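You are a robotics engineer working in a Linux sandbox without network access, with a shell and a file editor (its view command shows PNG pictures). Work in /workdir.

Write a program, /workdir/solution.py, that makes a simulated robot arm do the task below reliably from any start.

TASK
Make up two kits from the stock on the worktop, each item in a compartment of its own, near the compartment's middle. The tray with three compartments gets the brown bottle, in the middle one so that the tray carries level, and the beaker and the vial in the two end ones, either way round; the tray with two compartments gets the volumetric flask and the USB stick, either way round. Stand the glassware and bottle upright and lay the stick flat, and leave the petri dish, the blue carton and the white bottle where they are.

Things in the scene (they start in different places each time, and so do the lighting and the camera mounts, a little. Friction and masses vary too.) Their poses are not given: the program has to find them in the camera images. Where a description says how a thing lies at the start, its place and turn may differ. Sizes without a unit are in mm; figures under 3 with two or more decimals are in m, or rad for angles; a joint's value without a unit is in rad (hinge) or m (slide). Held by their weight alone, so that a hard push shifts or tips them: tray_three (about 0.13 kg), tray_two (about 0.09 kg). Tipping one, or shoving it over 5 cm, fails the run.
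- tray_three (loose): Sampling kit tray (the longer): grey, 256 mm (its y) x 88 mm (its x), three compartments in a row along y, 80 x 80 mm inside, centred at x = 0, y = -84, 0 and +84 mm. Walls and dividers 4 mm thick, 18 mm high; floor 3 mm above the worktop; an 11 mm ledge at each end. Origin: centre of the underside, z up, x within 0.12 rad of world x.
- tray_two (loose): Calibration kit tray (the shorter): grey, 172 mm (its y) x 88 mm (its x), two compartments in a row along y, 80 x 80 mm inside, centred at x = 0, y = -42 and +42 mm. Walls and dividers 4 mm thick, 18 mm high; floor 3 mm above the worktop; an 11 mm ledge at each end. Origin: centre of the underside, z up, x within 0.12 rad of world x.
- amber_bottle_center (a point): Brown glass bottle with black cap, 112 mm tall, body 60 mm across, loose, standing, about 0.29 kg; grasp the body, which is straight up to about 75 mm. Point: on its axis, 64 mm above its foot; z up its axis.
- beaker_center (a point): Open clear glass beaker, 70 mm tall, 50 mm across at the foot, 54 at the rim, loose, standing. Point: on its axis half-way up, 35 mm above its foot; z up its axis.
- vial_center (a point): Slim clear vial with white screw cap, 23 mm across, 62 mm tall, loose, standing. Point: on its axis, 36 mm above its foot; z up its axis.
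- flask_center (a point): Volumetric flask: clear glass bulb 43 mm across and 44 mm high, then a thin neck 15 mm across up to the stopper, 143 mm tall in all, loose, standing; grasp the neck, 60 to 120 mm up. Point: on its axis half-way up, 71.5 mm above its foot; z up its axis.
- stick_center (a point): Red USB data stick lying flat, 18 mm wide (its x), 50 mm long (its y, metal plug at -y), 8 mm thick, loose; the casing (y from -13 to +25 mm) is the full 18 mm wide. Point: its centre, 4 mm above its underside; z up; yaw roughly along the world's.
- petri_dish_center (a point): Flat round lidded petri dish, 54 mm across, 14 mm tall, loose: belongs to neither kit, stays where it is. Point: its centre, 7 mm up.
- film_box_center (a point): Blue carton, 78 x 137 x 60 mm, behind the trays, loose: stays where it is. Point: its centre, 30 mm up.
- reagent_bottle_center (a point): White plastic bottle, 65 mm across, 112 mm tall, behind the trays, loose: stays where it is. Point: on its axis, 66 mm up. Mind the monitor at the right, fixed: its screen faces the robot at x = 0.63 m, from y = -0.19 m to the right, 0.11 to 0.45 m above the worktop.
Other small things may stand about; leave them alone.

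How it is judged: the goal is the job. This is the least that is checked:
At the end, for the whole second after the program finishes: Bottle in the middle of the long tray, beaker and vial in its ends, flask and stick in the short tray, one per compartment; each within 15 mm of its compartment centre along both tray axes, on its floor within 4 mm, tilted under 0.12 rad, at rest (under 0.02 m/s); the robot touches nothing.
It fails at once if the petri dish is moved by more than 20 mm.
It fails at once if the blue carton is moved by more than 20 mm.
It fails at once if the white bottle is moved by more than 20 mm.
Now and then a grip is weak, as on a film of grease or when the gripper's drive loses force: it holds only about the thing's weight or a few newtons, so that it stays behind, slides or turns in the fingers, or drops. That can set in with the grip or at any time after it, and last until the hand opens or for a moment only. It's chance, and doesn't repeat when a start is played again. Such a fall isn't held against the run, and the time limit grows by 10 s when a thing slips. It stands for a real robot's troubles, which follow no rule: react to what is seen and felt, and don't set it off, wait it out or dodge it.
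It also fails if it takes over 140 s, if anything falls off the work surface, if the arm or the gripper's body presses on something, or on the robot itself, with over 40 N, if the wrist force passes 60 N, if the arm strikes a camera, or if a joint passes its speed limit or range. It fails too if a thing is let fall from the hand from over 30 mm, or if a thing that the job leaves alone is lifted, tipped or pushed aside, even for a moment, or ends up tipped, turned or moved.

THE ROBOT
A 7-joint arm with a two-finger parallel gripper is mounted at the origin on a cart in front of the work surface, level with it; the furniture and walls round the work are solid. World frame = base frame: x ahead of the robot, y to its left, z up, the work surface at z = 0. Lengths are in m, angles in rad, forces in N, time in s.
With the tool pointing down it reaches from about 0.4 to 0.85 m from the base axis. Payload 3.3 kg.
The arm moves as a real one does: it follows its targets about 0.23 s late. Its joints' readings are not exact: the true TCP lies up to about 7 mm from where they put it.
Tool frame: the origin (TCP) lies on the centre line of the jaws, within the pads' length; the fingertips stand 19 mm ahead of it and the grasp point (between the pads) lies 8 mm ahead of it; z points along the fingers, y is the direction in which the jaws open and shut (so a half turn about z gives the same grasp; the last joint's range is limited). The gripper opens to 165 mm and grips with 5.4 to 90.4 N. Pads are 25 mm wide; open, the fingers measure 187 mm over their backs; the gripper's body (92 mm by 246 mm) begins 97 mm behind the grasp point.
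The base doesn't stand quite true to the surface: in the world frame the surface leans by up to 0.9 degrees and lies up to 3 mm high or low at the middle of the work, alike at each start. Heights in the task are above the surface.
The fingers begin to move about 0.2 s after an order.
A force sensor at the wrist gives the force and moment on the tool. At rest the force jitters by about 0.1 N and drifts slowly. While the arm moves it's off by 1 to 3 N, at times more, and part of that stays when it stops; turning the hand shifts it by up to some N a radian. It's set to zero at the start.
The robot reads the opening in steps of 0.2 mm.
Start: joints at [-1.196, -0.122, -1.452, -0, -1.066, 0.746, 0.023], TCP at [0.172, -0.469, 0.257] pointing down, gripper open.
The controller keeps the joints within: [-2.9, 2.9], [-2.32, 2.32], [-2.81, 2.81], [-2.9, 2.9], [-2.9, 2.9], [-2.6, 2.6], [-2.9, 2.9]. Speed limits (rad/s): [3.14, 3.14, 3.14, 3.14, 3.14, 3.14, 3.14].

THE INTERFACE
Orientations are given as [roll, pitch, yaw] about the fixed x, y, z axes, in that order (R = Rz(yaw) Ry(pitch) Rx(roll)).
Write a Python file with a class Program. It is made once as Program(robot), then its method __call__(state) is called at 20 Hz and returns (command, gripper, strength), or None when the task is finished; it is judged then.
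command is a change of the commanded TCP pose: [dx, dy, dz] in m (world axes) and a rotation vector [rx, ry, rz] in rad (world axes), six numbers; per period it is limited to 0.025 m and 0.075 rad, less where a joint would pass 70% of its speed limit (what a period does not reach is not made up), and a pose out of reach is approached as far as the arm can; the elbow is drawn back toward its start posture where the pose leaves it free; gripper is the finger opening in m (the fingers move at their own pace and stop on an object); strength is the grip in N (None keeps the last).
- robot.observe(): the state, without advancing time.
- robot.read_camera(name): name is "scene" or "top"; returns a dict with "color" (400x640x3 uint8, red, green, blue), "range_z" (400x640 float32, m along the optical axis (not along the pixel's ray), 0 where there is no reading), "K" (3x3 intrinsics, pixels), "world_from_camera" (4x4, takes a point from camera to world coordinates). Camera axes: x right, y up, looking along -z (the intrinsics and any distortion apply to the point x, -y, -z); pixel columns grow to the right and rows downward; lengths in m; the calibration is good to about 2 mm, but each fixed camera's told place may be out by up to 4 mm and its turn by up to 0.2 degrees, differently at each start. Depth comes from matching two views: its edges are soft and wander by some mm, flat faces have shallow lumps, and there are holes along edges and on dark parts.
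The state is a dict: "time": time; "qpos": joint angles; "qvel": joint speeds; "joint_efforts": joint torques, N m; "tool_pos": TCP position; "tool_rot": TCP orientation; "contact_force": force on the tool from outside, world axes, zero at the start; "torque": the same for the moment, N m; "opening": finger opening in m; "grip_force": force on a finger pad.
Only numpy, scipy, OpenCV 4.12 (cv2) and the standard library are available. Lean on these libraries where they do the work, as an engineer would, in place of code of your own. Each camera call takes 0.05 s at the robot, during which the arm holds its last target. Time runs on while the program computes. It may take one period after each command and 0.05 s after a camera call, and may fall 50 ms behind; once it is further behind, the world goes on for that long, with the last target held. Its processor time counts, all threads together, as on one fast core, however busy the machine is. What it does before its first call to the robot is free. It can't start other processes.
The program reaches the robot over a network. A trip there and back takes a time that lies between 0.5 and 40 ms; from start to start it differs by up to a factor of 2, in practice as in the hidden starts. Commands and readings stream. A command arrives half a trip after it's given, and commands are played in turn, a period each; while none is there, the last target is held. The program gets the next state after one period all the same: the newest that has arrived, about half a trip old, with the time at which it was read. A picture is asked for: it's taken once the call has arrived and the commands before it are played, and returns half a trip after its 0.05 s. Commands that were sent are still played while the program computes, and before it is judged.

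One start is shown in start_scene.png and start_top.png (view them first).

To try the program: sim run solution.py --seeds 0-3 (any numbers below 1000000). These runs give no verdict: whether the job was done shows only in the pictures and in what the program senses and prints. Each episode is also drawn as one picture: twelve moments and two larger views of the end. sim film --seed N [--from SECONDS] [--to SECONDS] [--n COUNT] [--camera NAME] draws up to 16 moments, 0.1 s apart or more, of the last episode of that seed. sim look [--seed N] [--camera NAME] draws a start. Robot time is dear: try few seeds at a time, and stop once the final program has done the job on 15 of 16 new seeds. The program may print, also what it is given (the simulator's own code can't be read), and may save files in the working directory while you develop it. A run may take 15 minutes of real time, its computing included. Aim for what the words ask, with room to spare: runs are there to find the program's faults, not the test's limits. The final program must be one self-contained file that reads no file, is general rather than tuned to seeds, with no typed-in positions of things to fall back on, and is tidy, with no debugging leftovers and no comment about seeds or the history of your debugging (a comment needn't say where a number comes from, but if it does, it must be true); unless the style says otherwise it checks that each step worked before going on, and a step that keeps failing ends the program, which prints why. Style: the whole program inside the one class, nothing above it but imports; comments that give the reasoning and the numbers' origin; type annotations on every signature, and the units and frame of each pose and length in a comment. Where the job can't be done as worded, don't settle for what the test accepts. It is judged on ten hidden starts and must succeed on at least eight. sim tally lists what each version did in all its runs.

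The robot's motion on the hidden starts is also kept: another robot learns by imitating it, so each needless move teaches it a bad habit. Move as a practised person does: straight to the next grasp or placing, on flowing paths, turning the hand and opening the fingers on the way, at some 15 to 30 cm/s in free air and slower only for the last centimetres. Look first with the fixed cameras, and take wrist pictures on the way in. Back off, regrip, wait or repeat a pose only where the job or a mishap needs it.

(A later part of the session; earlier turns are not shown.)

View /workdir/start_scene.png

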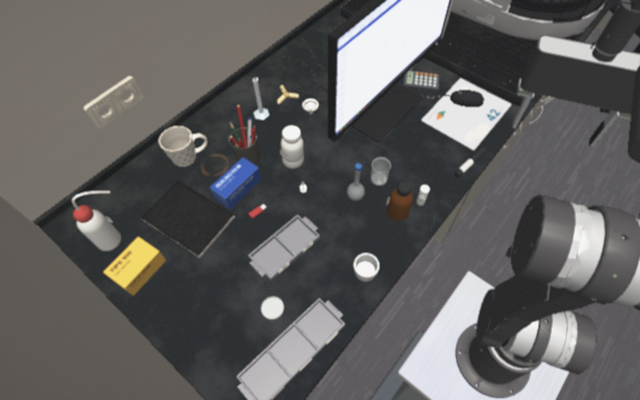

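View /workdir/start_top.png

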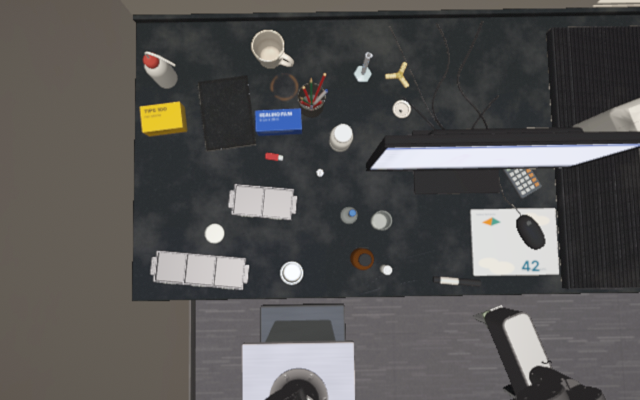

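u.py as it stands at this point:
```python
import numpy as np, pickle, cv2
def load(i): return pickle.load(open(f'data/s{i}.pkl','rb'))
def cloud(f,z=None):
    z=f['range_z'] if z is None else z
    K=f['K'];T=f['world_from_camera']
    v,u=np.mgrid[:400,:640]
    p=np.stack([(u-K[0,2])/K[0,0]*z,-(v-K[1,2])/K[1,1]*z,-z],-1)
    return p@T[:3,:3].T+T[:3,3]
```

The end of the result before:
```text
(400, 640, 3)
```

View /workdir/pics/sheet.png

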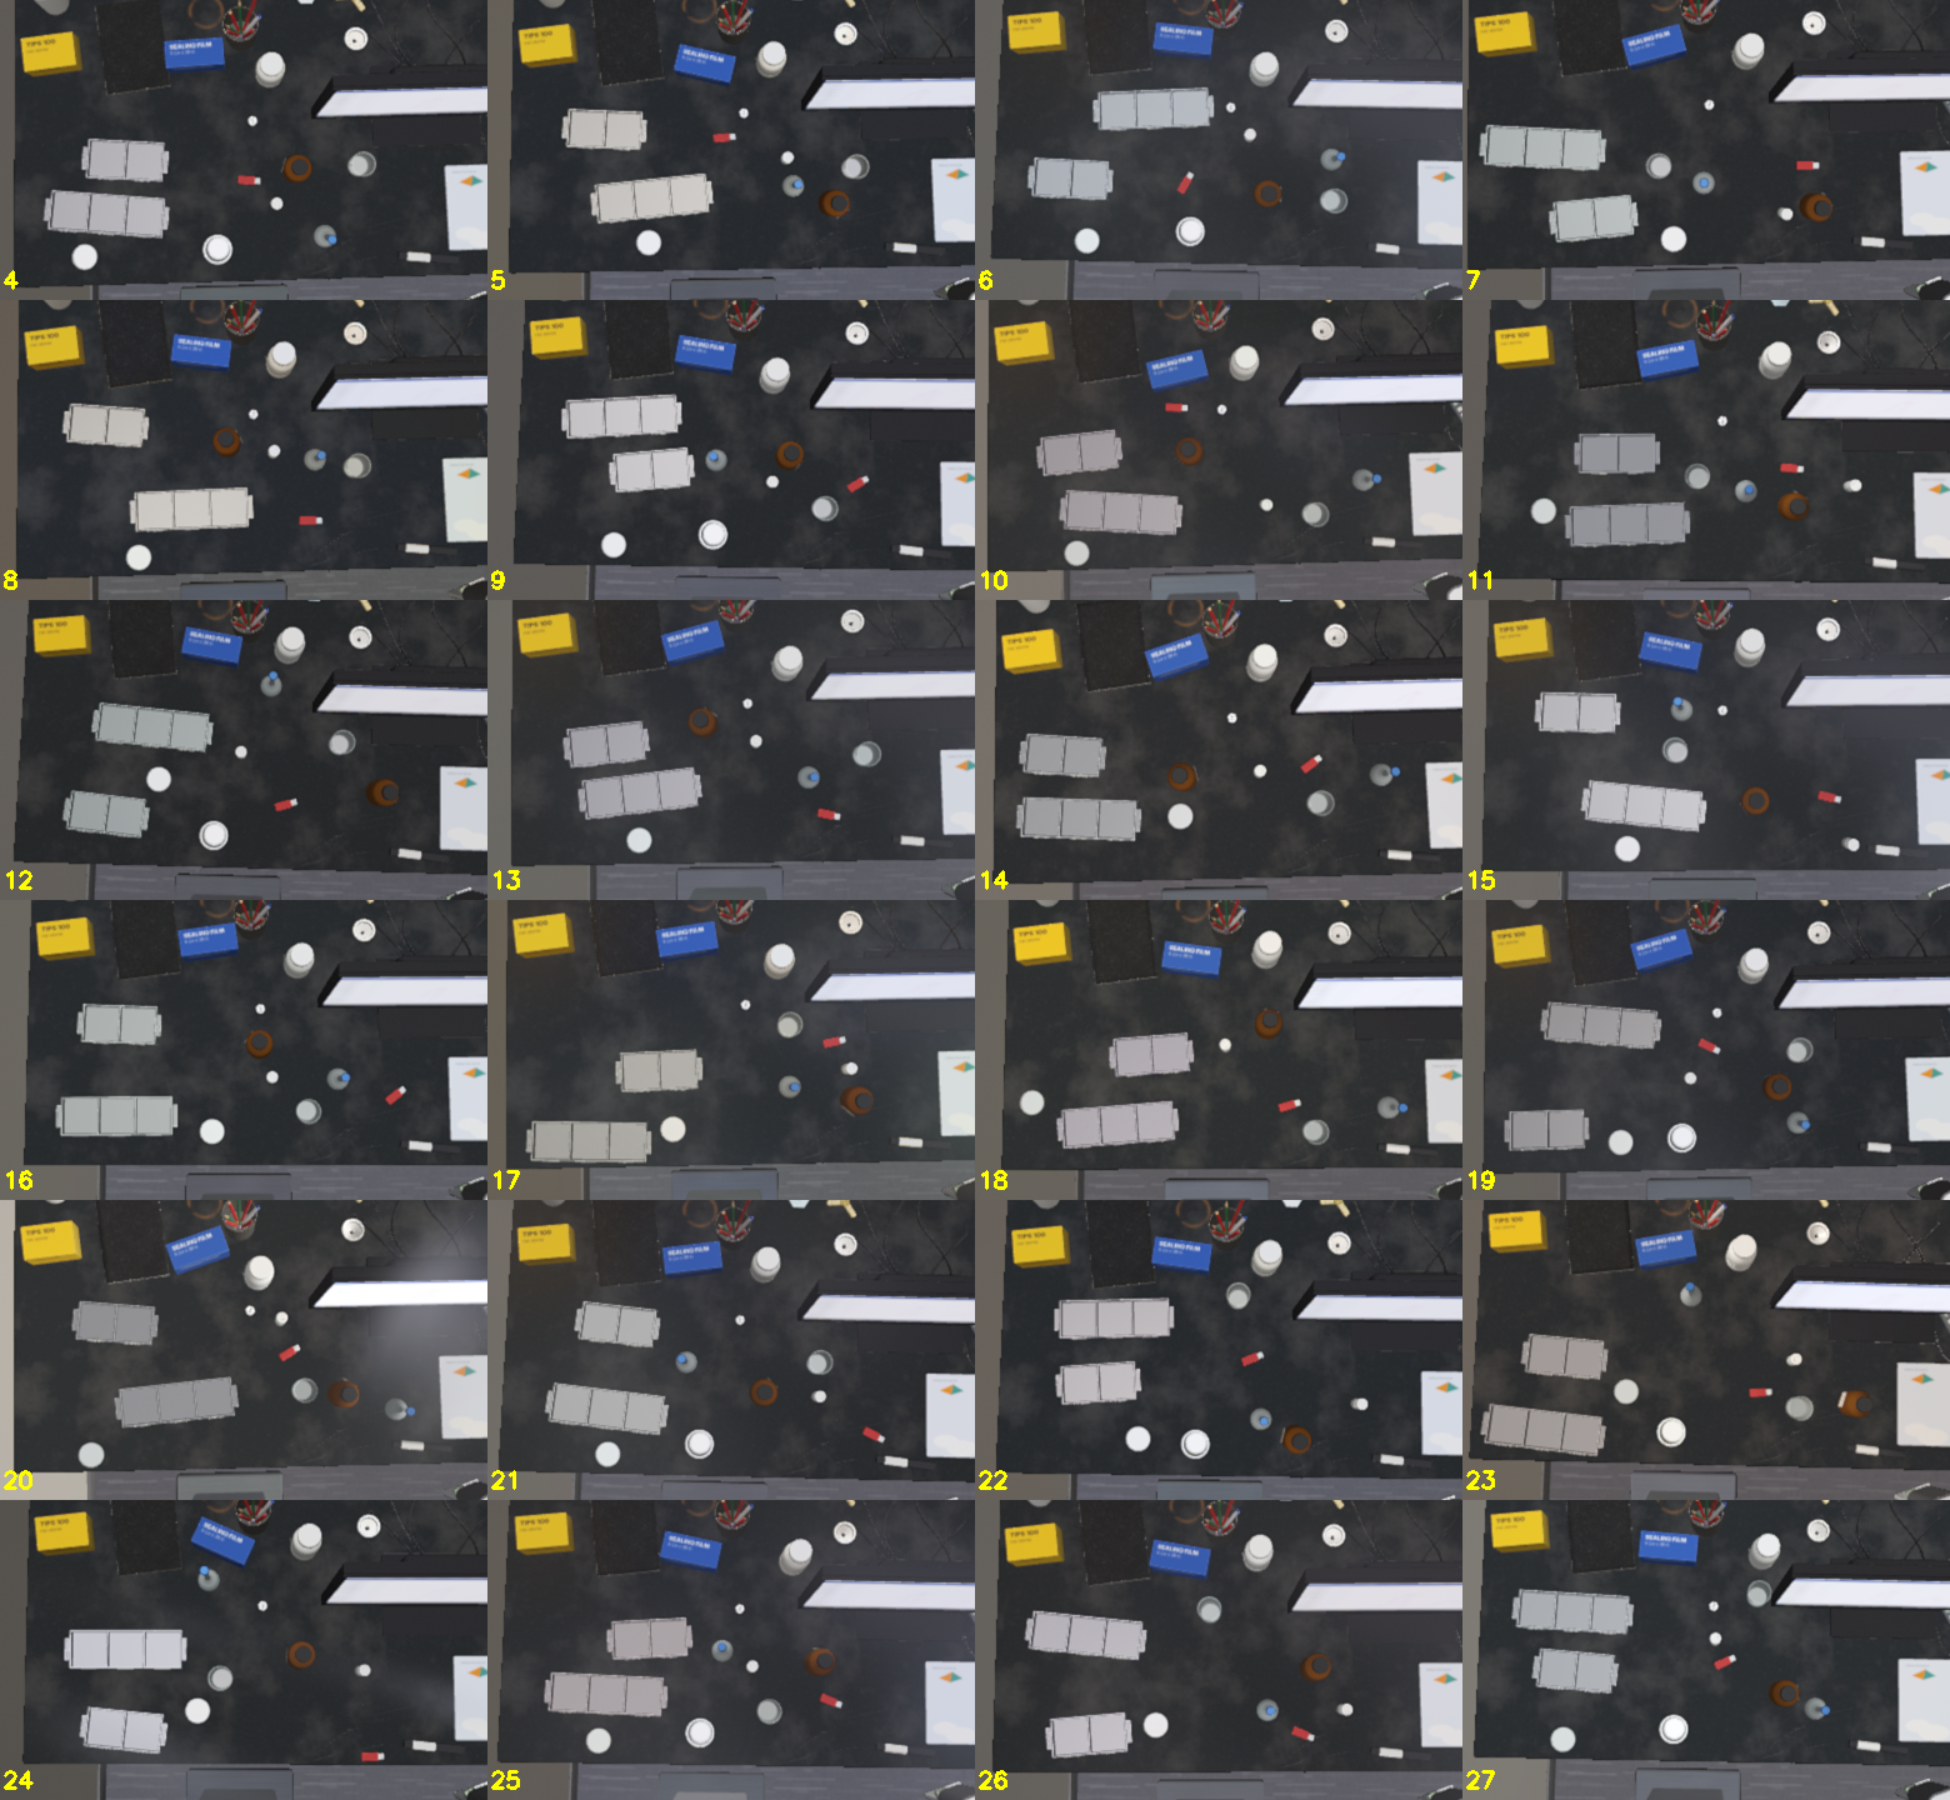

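```bash
cd /workdir; cat > ex.py <<'E'
import numpy as np, pickle
from scipy.spatial.transform import Rotation as R
class Program:
    def __init__(s, robot):
        s.r=robot; s.g=None; s.log=[]; s.shots=[]; s.op=0.06
    def __call__(s, st):
        s.st=st
        if s.g is None:
            s.p=st['tool_pos'].copy(); s.R=R.from_euler('xyz',st['tool_rot']); s.yaw=st['tool_rot'][2]; s.g=s.run()
        try: p,yaw=next(s.g)
        except StopIteration:
            pickle.dump((s.log,s.shots),open('data/ex.pkl','wb')); return None
        Rn=R.from_euler('xyz',[np.pi,0,yaw]); c=np.r_[p-s.p,(Rn*s.R.inv()).as_rotvec()]
        s.p=p.copy();s.R=Rn;s.yaw=yaw; s.log.append((st,p.copy(),yaw,s.op))
        return c,s.op,20
    def mv(s,p,yaw,v=.2):
        p=np.array(p,float);a=s.p.copy();y=s.yaw
        n=int(max(np.linalg.norm(p-a)/v,abs(yaw-y)/.7,.5)*20)
        for i in range(1,n+1):
            t=i/n;t=t*t*(3-2*t); yield a+(p-a)*t,y+(yaw-y)*t
    def w(s,n):
        for i in range(n): yield s.p,s.yaw
    def shot(s):
        yield from s.w(12)
        s.shots.append((s.st,s.r.read_camera('top'),s.r.read_camera('scene')))
        print(s.p.round(4),(s.st['tool_pos']-s.p).round(4),s.st['tool_rot'].round(3),s.st['qpos'].round(2),s.st['contact_force'].round(1))
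    def touch(s,x,y,yaw,v):
        yield from s.mv([x,y,.2],yaw); yield from s.shot()
        yield from s.mv([x,y,.04],yaw); yield from s.shot()
        f0=s.st['contact_force'][2]
        while s.st['contact_force'][2]-f0<2.5 and s.p[2]>0: yield s.p-[0,0,v/20],yaw
        print('touch',s.st['time'],s.st['tool_pos'],s.p)
        yield from s.mv([x,y,.2],yaw)
    def run(s):
        yield from s.shot()
        yield from s.mv([.45,-.24,.22],2.6)
        yield from s.touch(.50,-.24,np.pi,.01)
        yield from s.mv([.5,.0,.22],np.pi)
        yield from s.touch(.60,.06,np.pi/2,.015)
        yield from s.touch(.33,.03,np.pi,.01)
        yield from s.mv([.3,.15,.1],np.pi/2+.3);yield from s.shot()
        yield from s.mv([.3,.35,.1],np.pi/2+.3);yield from s.shot()
        yield from s.mv([.45,.25,.1],np.pi/2+.7);yield from s.shot()
        s.op=.165
        yield from s.mv([.45,.25,.1],np.pi+.7);yield from s.shot()
        s.op=.04
        yield from s.touch(.6,.32,np.pi,.01)
E
sim run ex.py --seeds 1
```

```text
seed 1: ran (41.88 s, 0.05 s of it while the program computed)
  peaks (forces smoothed over 0.04 s; joint_speed as a share of its limit): {'wrist_N': 9.73, 'joint_speed': 0.43}
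  printed:
    [ 0.1736 -0.4682  0.2548] [-0.0012 -0.001   0.0025] [-3.140e+00  3.000e-03  1.923e+00] [-1.19 -0.13 -1.46 -0.   -1.07  0.74  0.02] [-0.  0. -0.]
    [ 0.5  -0.24  0.2 ] [-0.0015 -0.0013  0.0027] [-3.14   0.004  3.138] [-0.43  0.   -1.44  0.   -0.99  0.7  -0.43] [ 0.5  2.  -0.3]
    [ 0.5  -0.24  0.04] [-0.0009 -0.0013  0.0034] [-3.14   0.005  3.138] [-0.43  0.08 -1.67  0.   -0.89  0.49 -0.43] [0.5 1.6 0.2]
    touch 8.0 [ 0.49869398 -0.24113957  0.01996652] [ 0.5   -0.24   0.015]
    [0.6  0.06 0.2 ] [-0.0016 -0.0015  0.0026] [-3.14   0.004  1.567] [ 0.12  0.13 -1.32 -0.   -0.95  0.75  1.69] [-0.1 -0.1  0.2]
    [0.6  0.06 0.04] [-0.0009 -0.0011  0.0034] [-3.141  0.004  1.568] [ 0.12  0.2  -1.55 -0.   -0.85  0.54  1.69] [-0.4 -0.3  0.1]
    touch 16.225 [0.59865757 0.05890828 0.02110276] [0.6    0.06   0.0145]
    [0.33 0.03 0.2 ] [-0.0002 -0.0011  0.0027] [-3.14   0.007  3.138] [ 0.13 -0.57 -1.87 -0.   -1.24  0.59  0.13] [ 0.5  1.4 -0.3]
    [0.33 0.03 0.04] [-0.0011 -0.001   0.0032] [-3.14   0.005  3.139] [ 0.13 -0.54 -2.17 -0.   -1.12  0.39  0.13] [0.6 1.7 0.3]
    touch 24.45 [0.3286647  0.02885624 0.01619025] [0.33  0.03  0.011]
    [0.3  0.15 0.1 ] [-0.0011 -0.0017  0.0029] [-3.14   0.004  1.867] [ 0.5  -0.55 -2.06 -0.   -1.17  0.47  1.78] [-0.2  0.   0.2]
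    [0.3  0.35 0.1 ] [-0.0005 -0.0024  0.0026] [-3.140e+00  3.000e-03  1.865e+00] [ 0.89 -0.2  -1.81 -0.   -1.01  0.52  2.16] [-0.3  0.2  0.1]
    [0.45 0.25 0.1 ] [-0.0016 -0.0011  0.0027] [-3.14   0.004  2.268] [ 0.53 -0.06 -1.7  -0.   -0.96  0.55  1.41] [0.6 0.3 0. ]
    [0.45 0.25 0.1 ] [-0.0012 -0.0011  0.0028] [-3.14   0.004 -2.445] [ 0.53 -0.07 -1.7  -0.   -0.96  0.54 -0.17] [-0.1  2.3 -0.1]
    [0.6  0.32 0.2 ] [-0.0019 -0.0013  0.0024] [-3.140e+00  3.000e-03  3.139e+00] [ 0.51  0.32 -1.12 -0.   -0.87  0.83  0.51] [0.6 1.4 0.3]
    [0.6  0.32 0.04] [-0.0008 -0.001   0.0036] [-3.141  0.005  3.138] [ 0.51  0.38 -1.34 -0.   -0.79  0.62  0.51] [0.6 1.4 0.3]
    touch 39.625 [0.59872174 0.31869025 0.02286441] [0.6    0.32   0.0175]
seed 1 drawn, picture: /workdir/pics/film_5_1.png
1 run
```

```bash
cd /workdir; cat >> u.py <<'E'
def proj(f,p):
    T=f['world_from_camera'];K=f['K'];c=(np.asarray(p)-T[:3,3])@T[:3,:3]
    return np.stack([K[0,2]+K[0,0]*c[...,0]/-c[...,2],K[1,2]-K[1,1]*c[...,1]/-c[...,2]],-1)
E
cat > v3.py <<'E'
from u import *
from scipy.spatial.transform import Rotation as R
log,shots=pickle.load(open('data/ex.pkl','rb'))
for st,p,y,o in log:
    if 7.5<st['time']<8.7 or 15.9<st['time']<16.8 or 1<st['time']<2.2: print(round(st['time'],3),p.round(4),st['tool_pos'].round(4),st['contact_force'].round(1),round(st['opening'],4))
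print([(round(s['time'],2),round(s['opening'],3)) for s,*_ in log[:30]])
T=[]
for st,t,s in shots[1:]:
    M=R.from_euler('xyz',st['tool_rot']).as_matrix()
    for f in (s,):
        c=proj(f,st['tool_pos']+[0,0,.06]).round().astype(int)
        im=cv2.resize(cv2.getRectSubPix(f['color'][...,::-1].copy(),(161,161),(float(c[0]),float(c[1]))),None,fx=3,fy=3,interpolation=2)
        im=(255*(im/255)**.6).astype('u1')
        for sg in(-1,1):
          for sx in (-1,1):
            q=(proj(f,st['tool_pos']+M@[sx*.0125,sg*st['opening']/2,.019])-c+80.5)*3
            cv2.circle(im,tuple(q.astype(int).tolist()),1,(0,0,255),-1)
        T.append(im)
cv2.imwrite('pics/g.png',np.vstack([np.hstack(T[k:k+4]) for k in range(0,12,4)]))
cv2.imwrite('pics/g2.png',np.vstack([np.hstack([shots[k][j]['color'][...,::-1] for j in(1,2)]) for k in (2,4,8,10)]))
E
python3 v3.py
```

View /workdir/pics/g.png

View /workdir/pics/g2.png

View /workdir/pics/film_5_1.png

```text
1.025 [ 0.2009 -0.4457  0.2514] [ 0.1736 -0.4679  0.2571] [-3.1 -1.4 -0.2] 0.0601
1.075 [ 0.2085 -0.4394  0.2504] [ 0.1766 -0.4661  0.2569] [-1.2 -0.2  0.6] 0.0601
1.125 [ 0.2168 -0.4325  0.2494] [ 0.1804 -0.4631  0.2565] [-1.5 -0.8 -0.3] 0.0601
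1.175 [ 0.2257 -0.4251  0.2483] [ 0.1851 -0.4592  0.2559] [-2.3 -1.  -1.7] 0.0601
1.225 [ 0.2353 -0.4173  0.2471] [ 0.1907 -0.4546  0.2552] [-1.6 -0.3  0.2] 0.0601
1.275 [ 0.2453 -0.409   0.2458] [ 0.1971 -0.4494  0.2544] [-0.1  0.8  1.2] 0.0601
1.325 [ 0.2557 -0.4004  0.2445] [ 0.2043 -0.4437  0.2535] [ 0.1 -0.1  0.9] 0.0601
1.375 [ 0.2665 -0.3915  0.2431] [ 0.2122 -0.4374  0.2526] [0.8 0.9 1. ] 0.0601
1.425 [ 0.2776 -0.3823  0.2417] [ 0.2207 -0.4305  0.2516] [ 2.7  0.7 -1. ] 0.0601
1.475 [ 0.2889 -0.373   0.2403] [ 0.2297 -0.4232  0.2505] [0.6 1.3 0.2] 0.0601
1.525 [ 0.3003 -0.3636  0.2389] [ 0.2393 -0.4155  0.2493] [-0.1 -0.2  0.7] 0.0601
1.575 [ 0.3118 -0.3541  0.2374] [ 0.2494 -0.4074  0.2481] [-0.6  1.6 -1.7] 0.0601
1.625 [ 0.3233 -0.3446  0.236 ] [ 0.2598 -0.3989  0.2468] [-1.1  1.8 -1.6] 0.0601
1.675 [ 0.3347 -0.3352  0.2345] [ 0.2706 -0.3902  0.2455] [-2.4  1.2  0.5] 0.0601
1.725 [ 0.346  -0.3258  0.2331] [ 0.2815 -0.3813  0.2441] [-1.9 -0.3 -0.2] 0.0601
1.775 [ 0.3571 -0.3167  0.2317] [ 0.2927 -0.3721  0.2427] [-1.4  0.8 -0.1] 0.0601
1.825 [ 0.3679 -0.3078  0.2304] [ 0.3038 -0.3627  0.2412] [1.3 1.7 2.6] 0.0601
1.875 [ 0.3783 -0.2992  0.229 ] [ 0.3149 -0.353   0.24  ] [0.5 1.7 2.4] 0.0601
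1.925 [ 0.3884 -0.2909  0.2278] [ 0.3259 -0.3432  0.2391] [1.5 0.1 0.9] 0.0601
1.975 [ 0.3979 -0.283   0.2266] [ 0.3374 -0.3336  0.238 ] [-0.   1.4  0.7] 0.0601
2.025 [ 0.4068 -0.2757  0.2254] [ 0.349  -0.3241  0.2366] [-0.3 -0.1 -0.5] 0.0601
2.075 [ 0.4151 -0.2688  0.2244] [ 0.3595 -0.3147  0.2347] [1.9 0.9 0.2] 0.0601
2.125 [ 0.4227 -0.2625  0.2234] [ 0.3693 -0.3055  0.2325] [-0.3  3.4 -0.2] 0.0601
2.175 [ 0.4295 -0.2569  0.2226] [ 0.3789 -0.2969  0.2307] [ 3.3  3.4 -0.7] 0.0601
7.55 [ 0.5   -0.24   0.019] [ 0.4987 -0.2411  0.0244] [0.3 1.3 0.1] 0.0601
7.6 [ 0.5    -0.24    0.0185] [ 0.4987 -0.2411  0.0239] [0.5 1.6 0. ] 0.0601
7.65 [ 0.5   -0.24   0.018] [ 0.4987 -0.2411  0.0235] [0.5 1.2 0.1] 0.0601
7.7 [ 0.5    -0.24    0.0175] [ 0.4987 -0.2411  0.0229] [0.5 1.3 0.2] 0.0601
7.75 [ 0.5   -0.24   0.017] [ 0.4987 -0.2411  0.0225] [0.4 1.  0.6] 0.0601
7.8 [ 0.5    -0.24    0.0165] [ 0.4987 -0.2411  0.0219] [0.2 1.4 0.8] 0.0601
7.85 [ 0.5   -0.24   0.016] [ 0.4987 -0.2411  0.0214] [0.2 1.9 0.1] 0.0601
7.9 [ 0.5    -0.24    0.0155] [ 0.4987 -0.2411  0.0209] [0.5 1.5 0.2] 0.0601
7.95 [ 0.5   -0.24   0.015] [ 0.4987 -0.2411  0.0205] [0.9 1.6 0.3] 0.0601
8.0 [ 0.5    -0.24    0.0166] [ 0.4987 -0.2411  0.02  ] [0.1 2.1 3.5] 0.0601
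8.05 [ 0.5    -0.24    0.0213] [ 0.4988 -0.2411  0.02  ] [0.2 2.7 5.1] 0.0601
8.1 [ 0.5    -0.24    0.0287] [ 0.4988 -0.2412  0.0199] [0.3 2.5 6.1] 0.0601
8.15 [ 0.5    -0.24    0.0383] [ 0.4987 -0.2411  0.02  ] [0.4 2.3 5.8] 0.0601
8.2 [ 0.5    -0.24    0.0499] [ 0.4987 -0.2412  0.02  ] [0.6 2.5 5.5] 0.0601
8.25 [ 0.5   -0.24   0.063] [ 0.4987 -0.2411  0.0202] [ 1.8  0.8 -1.6] 0.0601
8.3 [ 0.5    -0.24    0.0772] [ 0.4971 -0.2404  0.0227] [-0.8  3.  -1.2] 0.0601
8.35 [ 0.5    -0.24    0.0921] [ 0.4957 -0.2398  0.0283] [-0.7  2.1 -2.1] 0.0601
8.4 [ 0.5    -0.24    0.1075] [ 0.4951 -0.2396  0.0367] [ 0.4  1.8 -0.7] 0.0601
8.45 [ 0.5    -0.24    0.1229] [ 0.4961 -0.24    0.0472] [ 1.7  1.9 -1.7] 0.0601
8.5 [ 0.5    -0.24    0.1378] [ 0.4978 -0.2408  0.0595] [ 0.5  1.7 -1.9] 0.0601
8.55 [ 0.5   -0.24   0.152] [ 0.4996 -0.2417  0.0729] [ 0.6  2.5 -0.9] 0.0601
8.6 [ 0.5    -0.24    0.1651] [ 0.5001 -0.2419  0.087 ] [-0.5  3.6 -1.7] 0.0601
8.65 [ 0.5    -0.24    0.1767] [ 0.5004 -0.242   0.1013] [-0.5  2.2 -0.2] 0.0601
15.925 [0.6    0.06   0.0182] [0.5986 0.0589 0.0251] [-0.3 -0.2  0. ] 0.0601
15.975 [0.6    0.06   0.0175] [0.5986 0.0589 0.0244] [-0.4 -0.6  0.2] 0.0601
16.025 [0.6    0.06   0.0167] [0.5987 0.0589 0.0236] [-0.7 -0.2  0.2] 0.0601
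16.075 [0.6   0.06  0.016] [0.5987 0.0589 0.0229] [-0.8 -0.7 -0.4] 0.0601
16.125 [0.6    0.06   0.0152] [0.5987 0.0589 0.0221] [-0.8 -0.6 -0.3] 0.0601
16.175 [0.6    0.06   0.0145] [0.5987 0.0589 0.0214] [-0.9  0.1  0.3] 0.0601
16.225 [0.6    0.06   0.0162] [0.5987 0.0589 0.0211] [-1.1 -0.3  3. ] 0.0601
16.275 [0.6    0.06   0.0209] [0.5987 0.0589 0.0211] [-1.5 -0.2  9. ] 0.0601
16.325 [0.6    0.06   0.0282] [0.5987 0.0589 0.0211] [-2.  -0.2  9.8] 0.0601
16.375 [0.6    0.06   0.0379] [0.5987 0.0589 0.0211] [-2.2 -0.4 10. ] 0.0599
16.425 [0.6    0.06   0.0495] [0.5987 0.0589 0.0211] [-2.1 -0.4  9.7] 0.0599
16.475 [0.6    0.06   0.0626] [0.5987 0.0589 0.0212] [-0.9 -0.3 -0.1] 0.0601
16.525 [0.6    0.06   0.0768] [0.5977 0.0589 0.0227] [-0.8 -0.5 -3.4] 0.0601
16.575 [0.6    0.06   0.0919] [0.596  0.0587 0.0277] [-1.   0.4 -2.9] 0.0601
16.625 [0.6    0.06   0.1072] [0.5953 0.0586 0.0357] [-0.7 -0.7 -1.4] 0.0601
16.675 [0.6    0.06   0.1226] [0.596  0.0587 0.0462] [-0.7 -0.5 -0.8] 0.0601
16.725 [0.6    0.06   0.1377] [0.5978 0.0589 0.0585] [ 0.4  1.5 -2.2] 0.0601
16.775 [0.6    0.06   0.1519] [0.5991 0.059  0.0722] [ 0.  -0.3 -0.2] 0.0601
[(0.0, 0.165), (0.04, 0.165), (0.09, 0.165), (0.14, 0.165), (0.19, 0.165), (0.24, 0.162), (0.29, 0.153), (0.34, 0.141), (0.39, 0.128), (0.44, 0.115), (0.49, 0.102), (0.54, 0.088), (0.59, 0.075), (0.78, 0.06), (0.82, 0.06), (0.88, 0.06), (0.93, 0.06), (0.97, 0.06), (1.02, 0.06), (1.07, 0.06), (1.12, 0.06), (1.18, 0.06), (1.23, 0.06), (1.27, 0.06), (1.32, 0.06), (1.38, 0.06), (1.43, 0.06), (1.48, 0.06), (1.52, 0.06), (1.57, 0.06)]
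```

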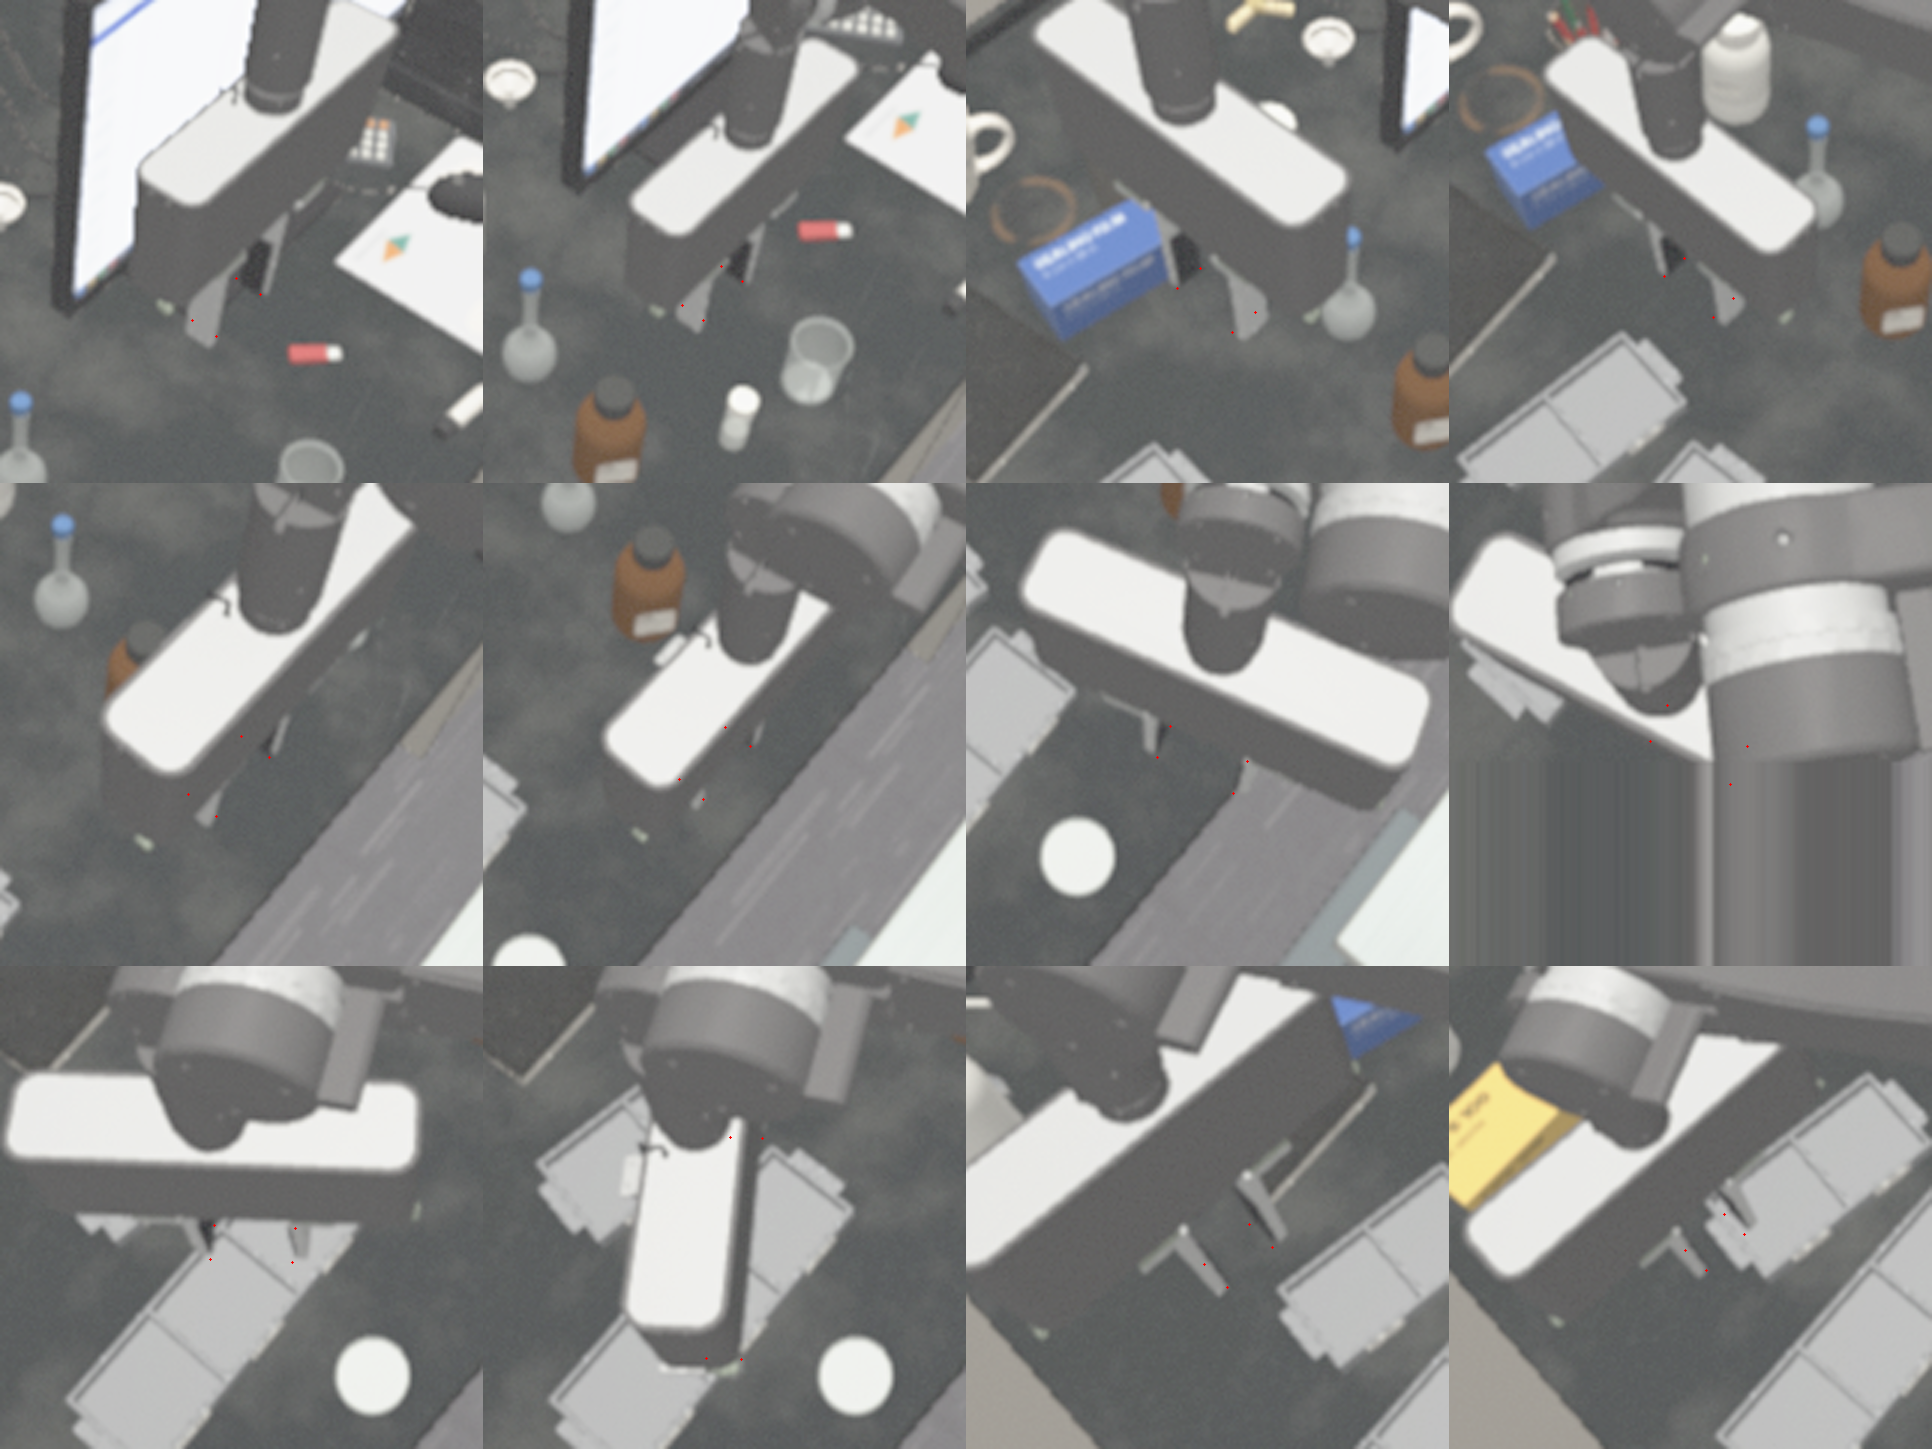

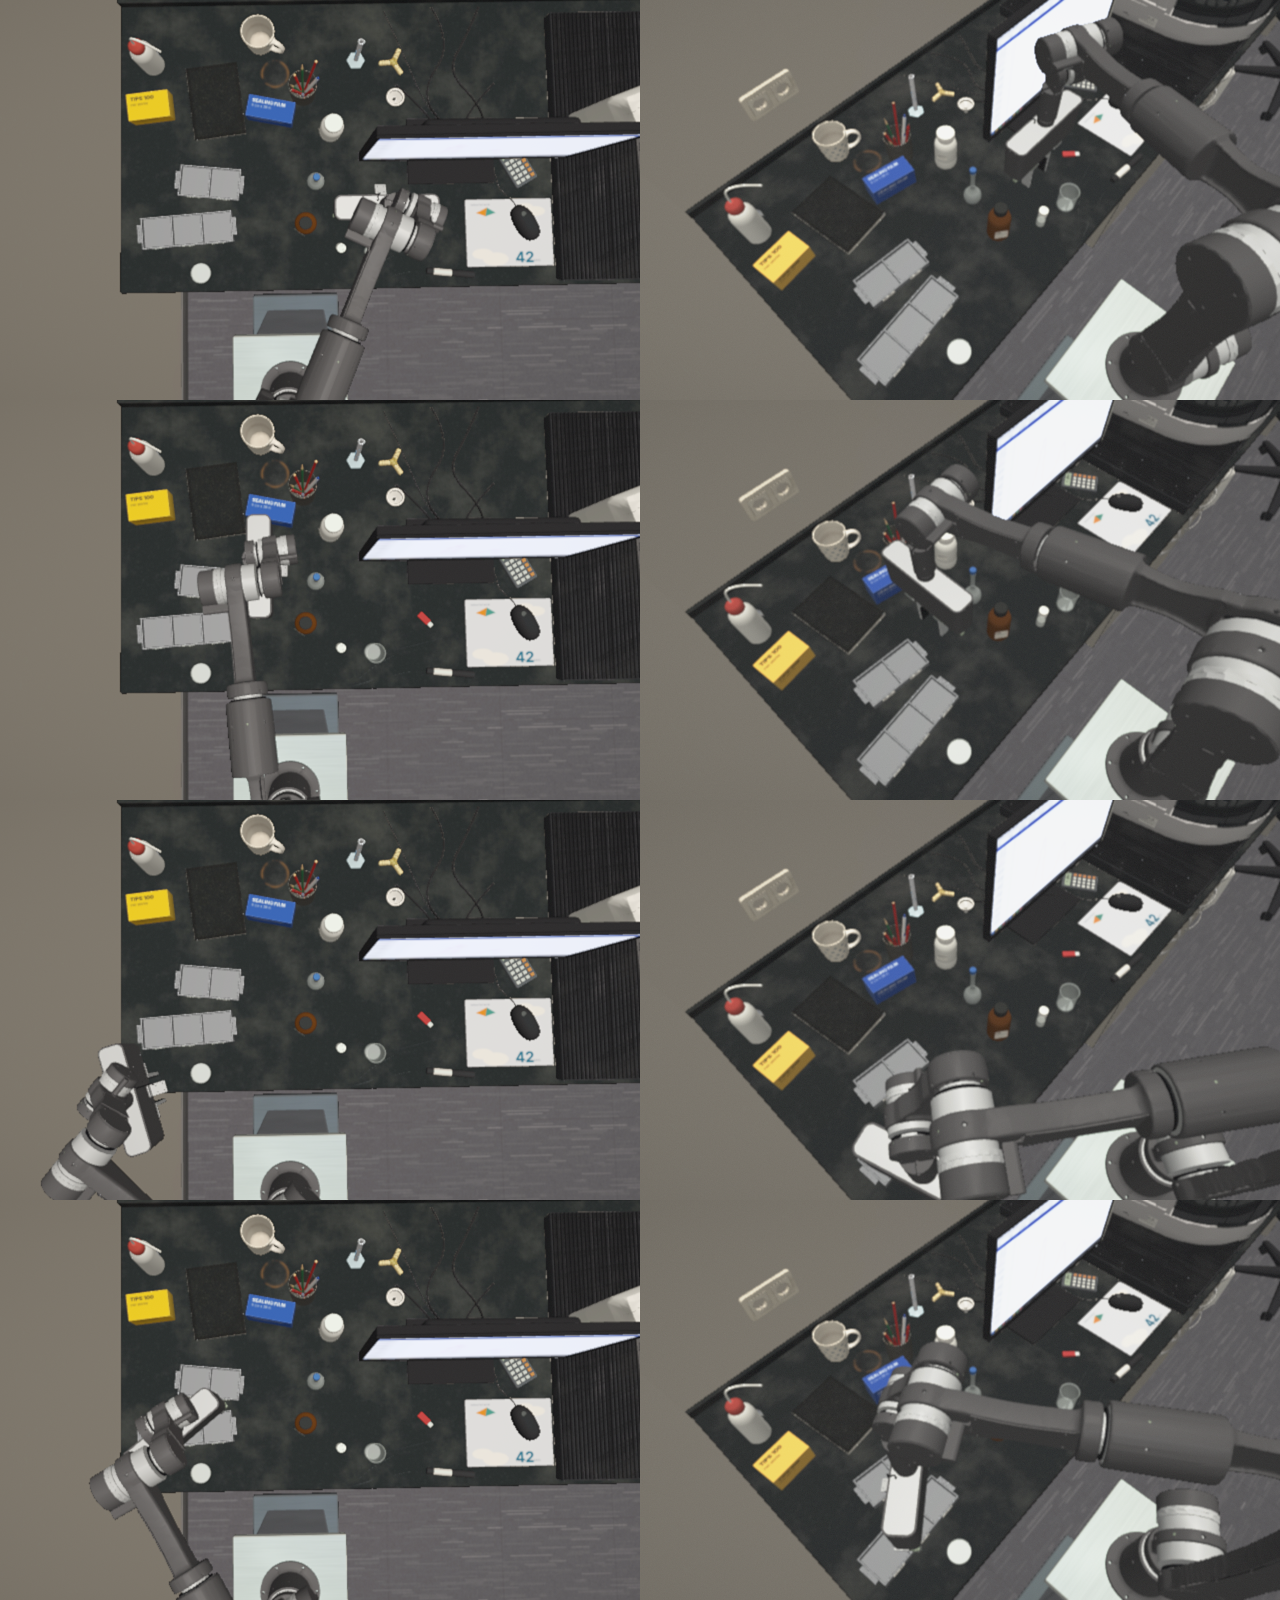

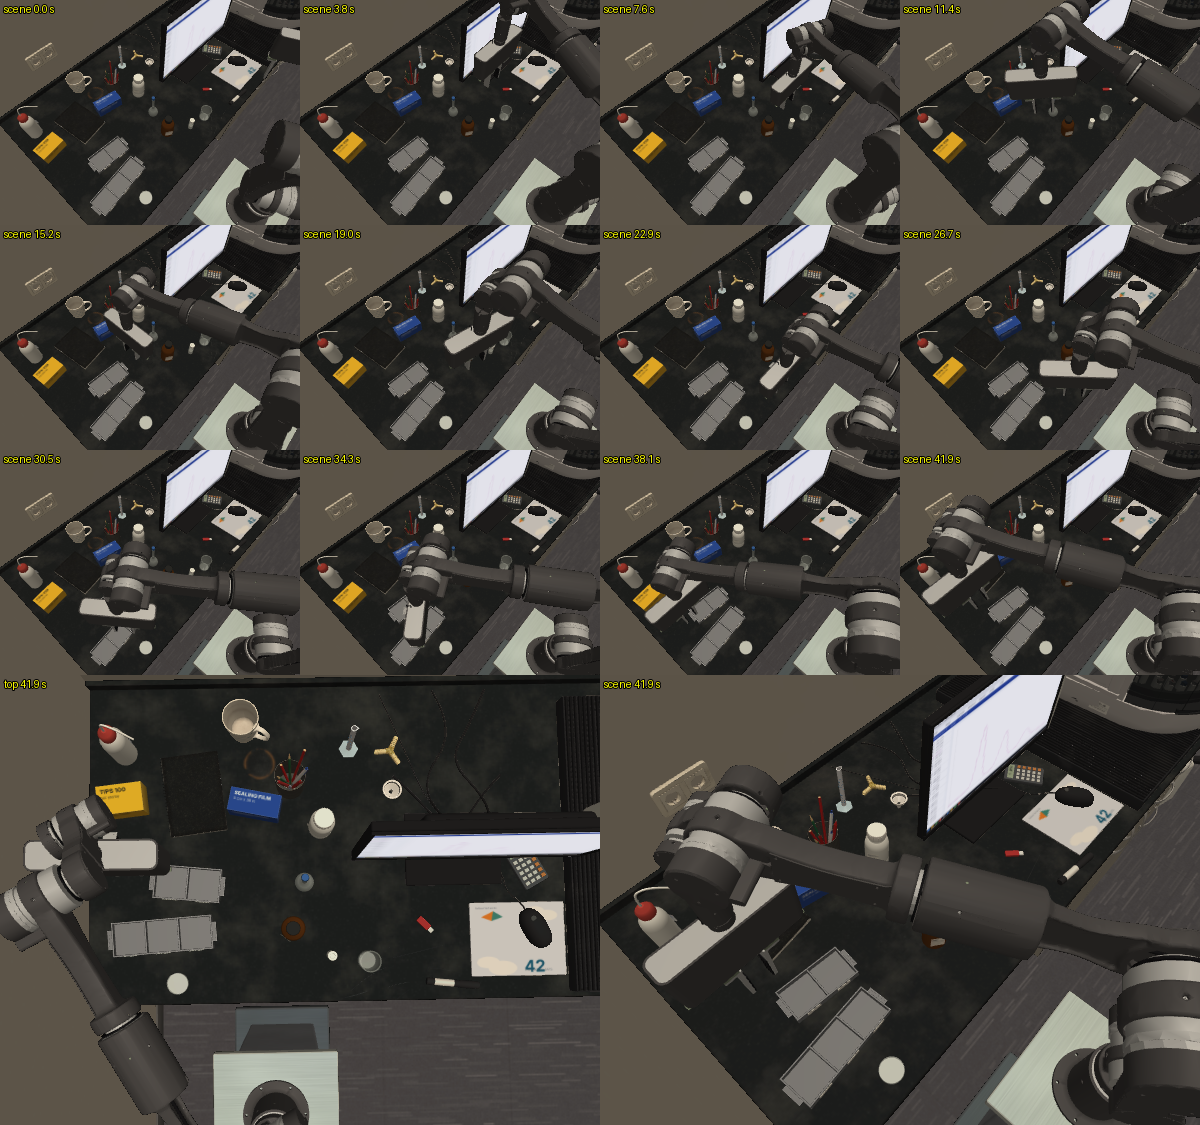

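```bash
cd /workdir; cat > v4.py <<'E'
from u import *
from scipy.spatial.transform import Rotation as R
log,shots=pickle.load(open('data/ex.pkl','rb'))
A=[];B=[];C=[]
for st,t,s in shots[1:]:
    M=R.from_euler('xyz',st['tool_rot']).as_matrix()
    for j,f in ((1,t),(2,s)):
        z=f['range_z'];z0=shots[0][j]['range_z']
        k=np.ones((3,3),'u1')
        m=(z>0)&(z<z0-.02)&(cv2.dilate(z,k)-cv2.erode(z,k)<.016)
        P=cloud(f)[m]-st['tool_pos']
        A.append(P@M*[1,1,-1]);B.append(P@R.from_euler('z',st['qpos'][0]).as_matrix());C.append(f['color'][m][:,::-1])
        a=A[-1];w=(C[-1].min(1)>190)&(a[:,2]<.25)&(a[:,2]>.1)&(abs(a[:,0])<.04)&(abs(a[:,1])<.14)
        if w.sum()>50: print(j,w.sum(),np.percentile(a[w],[0.5,50,99.5],axis=0).T.round(4).tolist())
A,B,C=map(np.vstack,(A,B,C))
def pl(P,i,j,o=.05):
    im=np.full((900,600,3),(90,40,0),'u1');u=(300+P[:,i]*1400).astype(int);v=(900-(P[:,j]+o)*1400).astype(int)
    for g in np.arange(-.3,.7,.05):
        cv2.line(im,(int(300+g*1400),0),(int(300+g*1400),900),(0,110,0));cv2.line(im,(0,int(900-(g+o)*1400)),(600,int(900-(g+o)*1400)),(0,110,0));cv2.putText(im,f'{g:.2f}',(0,int(900-(g+o)*1400)),0,.4,(0,255,255))
    m=(u>=0)&(u<600)&(v>=0)&(v<900)&(np.hypot(P[:,0],P[:,1])<.2);im[v[m],u[m]]=np.clip(C[m]*1.+60,0,255);return im
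cv2.imwrite('pics/h.png',np.hstack([pl(A,0,2),pl(A,1,2),pl(B,0,2),pl(B,1,2)]))
P=cloud(shots[0][1]);m=(P[...,1]>.35)&(P[...,2]>.05)&(shots[0][1]['range_z']>0);print('wall',np.percentile(P[m],[1,50,99],axis=0))
m=(P[...,1]<-.1)&(P[...,1]>-.5)&(P[...,0]>.5)&(P[...,2]>.2)&(shots[0][1]['range_z']>0);print('mon',np.percentile(P[m],[.5,50,99.5],axis=0))
E
python3 v4.py
```

View /workdir/pics/h.png

```text
1 657 [[-0.0219, -0.0055, 0.022], [0.0182, 0.0821, 0.1166], [0.1992, 0.2049, 0.2109]]
2 959 [[-0.0239, 0.001, 0.0217], [-0.1193, 0.0513, 0.114], [0.1975, 0.2021, 0.2055]]
1 196 [[-0.0168, 0.0022, 0.0231], [0.0808, 0.1022, 0.1166], [0.1997, 0.2054, 0.2108]]
2 884 [[-0.0209, 0.0054, 0.0231], [-0.1166, 0.0428, 0.1146], [0.1966, 0.2008, 0.2061]]
1 371 [[-0.0233, -0.0028, 0.0222], [-0.1173, 0.0933, 0.1132], [0.1978, 0.205, 0.2118]]
2 1499 [[-0.0264, 0.0018, 0.0213], [-0.1145, -0.0417, 0.1161], [0.1987, 0.2021, 0.2067]]
1 439 [[-0.0233, -0.0019, 0.0201], [-0.1172, 0.0757, 0.1092], [0.2004, 0.2062, 0.2123]]
2 1212 [[-0.0244, 0.0025, 0.0215], [-0.115, -0.0393, 0.112], [0.1974, 0.2021, 0.2071]]
1 821 [[-0.0365, -0.0062, 0.0235], [-0.1139, 0.0686, 0.1146], [0.1137, 0.2056, 0.2115]]
2 1893 [[-0.025, 0.0036, 0.0222], [-0.0948, 0.0558, 0.1155], [0.1999, 0.2034, 0.2074]]
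1 629 [[-0.0372, -0.0015, 0.019], [-0.1128, 0.0699, 0.1167], [0.1136, 0.205, 0.2119]]
2 1188 [[-0.0259, 0.0009, 0.0229], [-0.0433, 0.0677, 0.1159], [0.1989, 0.2029, 0.2075]]
1 653 [[-0.0219, 0.0012, 0.0243], [0.0442, 0.0804, 0.1164], [0.1995, 0.2048, 0.2116]]
2 2593 [[-0.0266, 0.0004, 0.0216], [-0.1148, -0.0202, 0.1168], [0.1996, 0.2033, 0.2077]]
1 764 [[-0.0373, -0.0102, 0.0231], [-0.1145, -0.0517, 0.115], [0.1195, 0.2055, 0.2133]]
2 1136 [[-0.0245, 0.0098, 0.0218], [-0.0279, 0.086, 0.1211], [0.1996, 0.2034, 0.2083]]
1 895 [[-0.023, -0.0042, 0.0233], [-0.116, -0.063, 0.1112], [0.1996, 0.206, 0.2115]]
2 2103 [[-0.0286, 0.0037, 0.0204], [-0.1156, 0.0406, 0.1173], [0.1992, 0.2033, 0.2071]]
1 342 [[-0.0204, 0.0058, 0.0245], [-0.1153, -0.0945, -0.0286], [0.1983, 0.2054, 0.2115]]
2 1647 [[-0.0253, 0.0002, 0.024], [0.0043, 0.066, 0.114], [0.198, 0.2027, 0.2073]]
1 1313 [[-0.0227, 0.0019, 0.0246], [-0.1173, -0.0548, 0.1196], [0.2002, 0.2054, 0.2111]]
2 2014 [[-0.0279, 0.002, 0.0201], [-0.0959, 0.0521, 0.1139], [0.1991, 0.2027, 0.2078]]
1 814 [[-0.0215, -0.0015, 0.0246], [-0.1176, -0.0665, 0.1171], [0.1979, 0.205, 0.2114]]
2 1481 [[-0.0276, 0.0024, 0.0215], [-0.0856, 0.0541, 0.1122], [0.1977, 0.2025, 0.2067]]
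wall [[0.06935952 0.37182055 0.05284914]
 [0.53116814 0.48449704 0.33771862]
 [1.01059403 0.49009031 0.53027363]]
mon [[ 0.61925097 -0.49867912  0.20242077]
 [ 0.62526105 -0.35054546  0.40336534]
 [ 0.67656487 -0.18790021  0.449936  ]]
```

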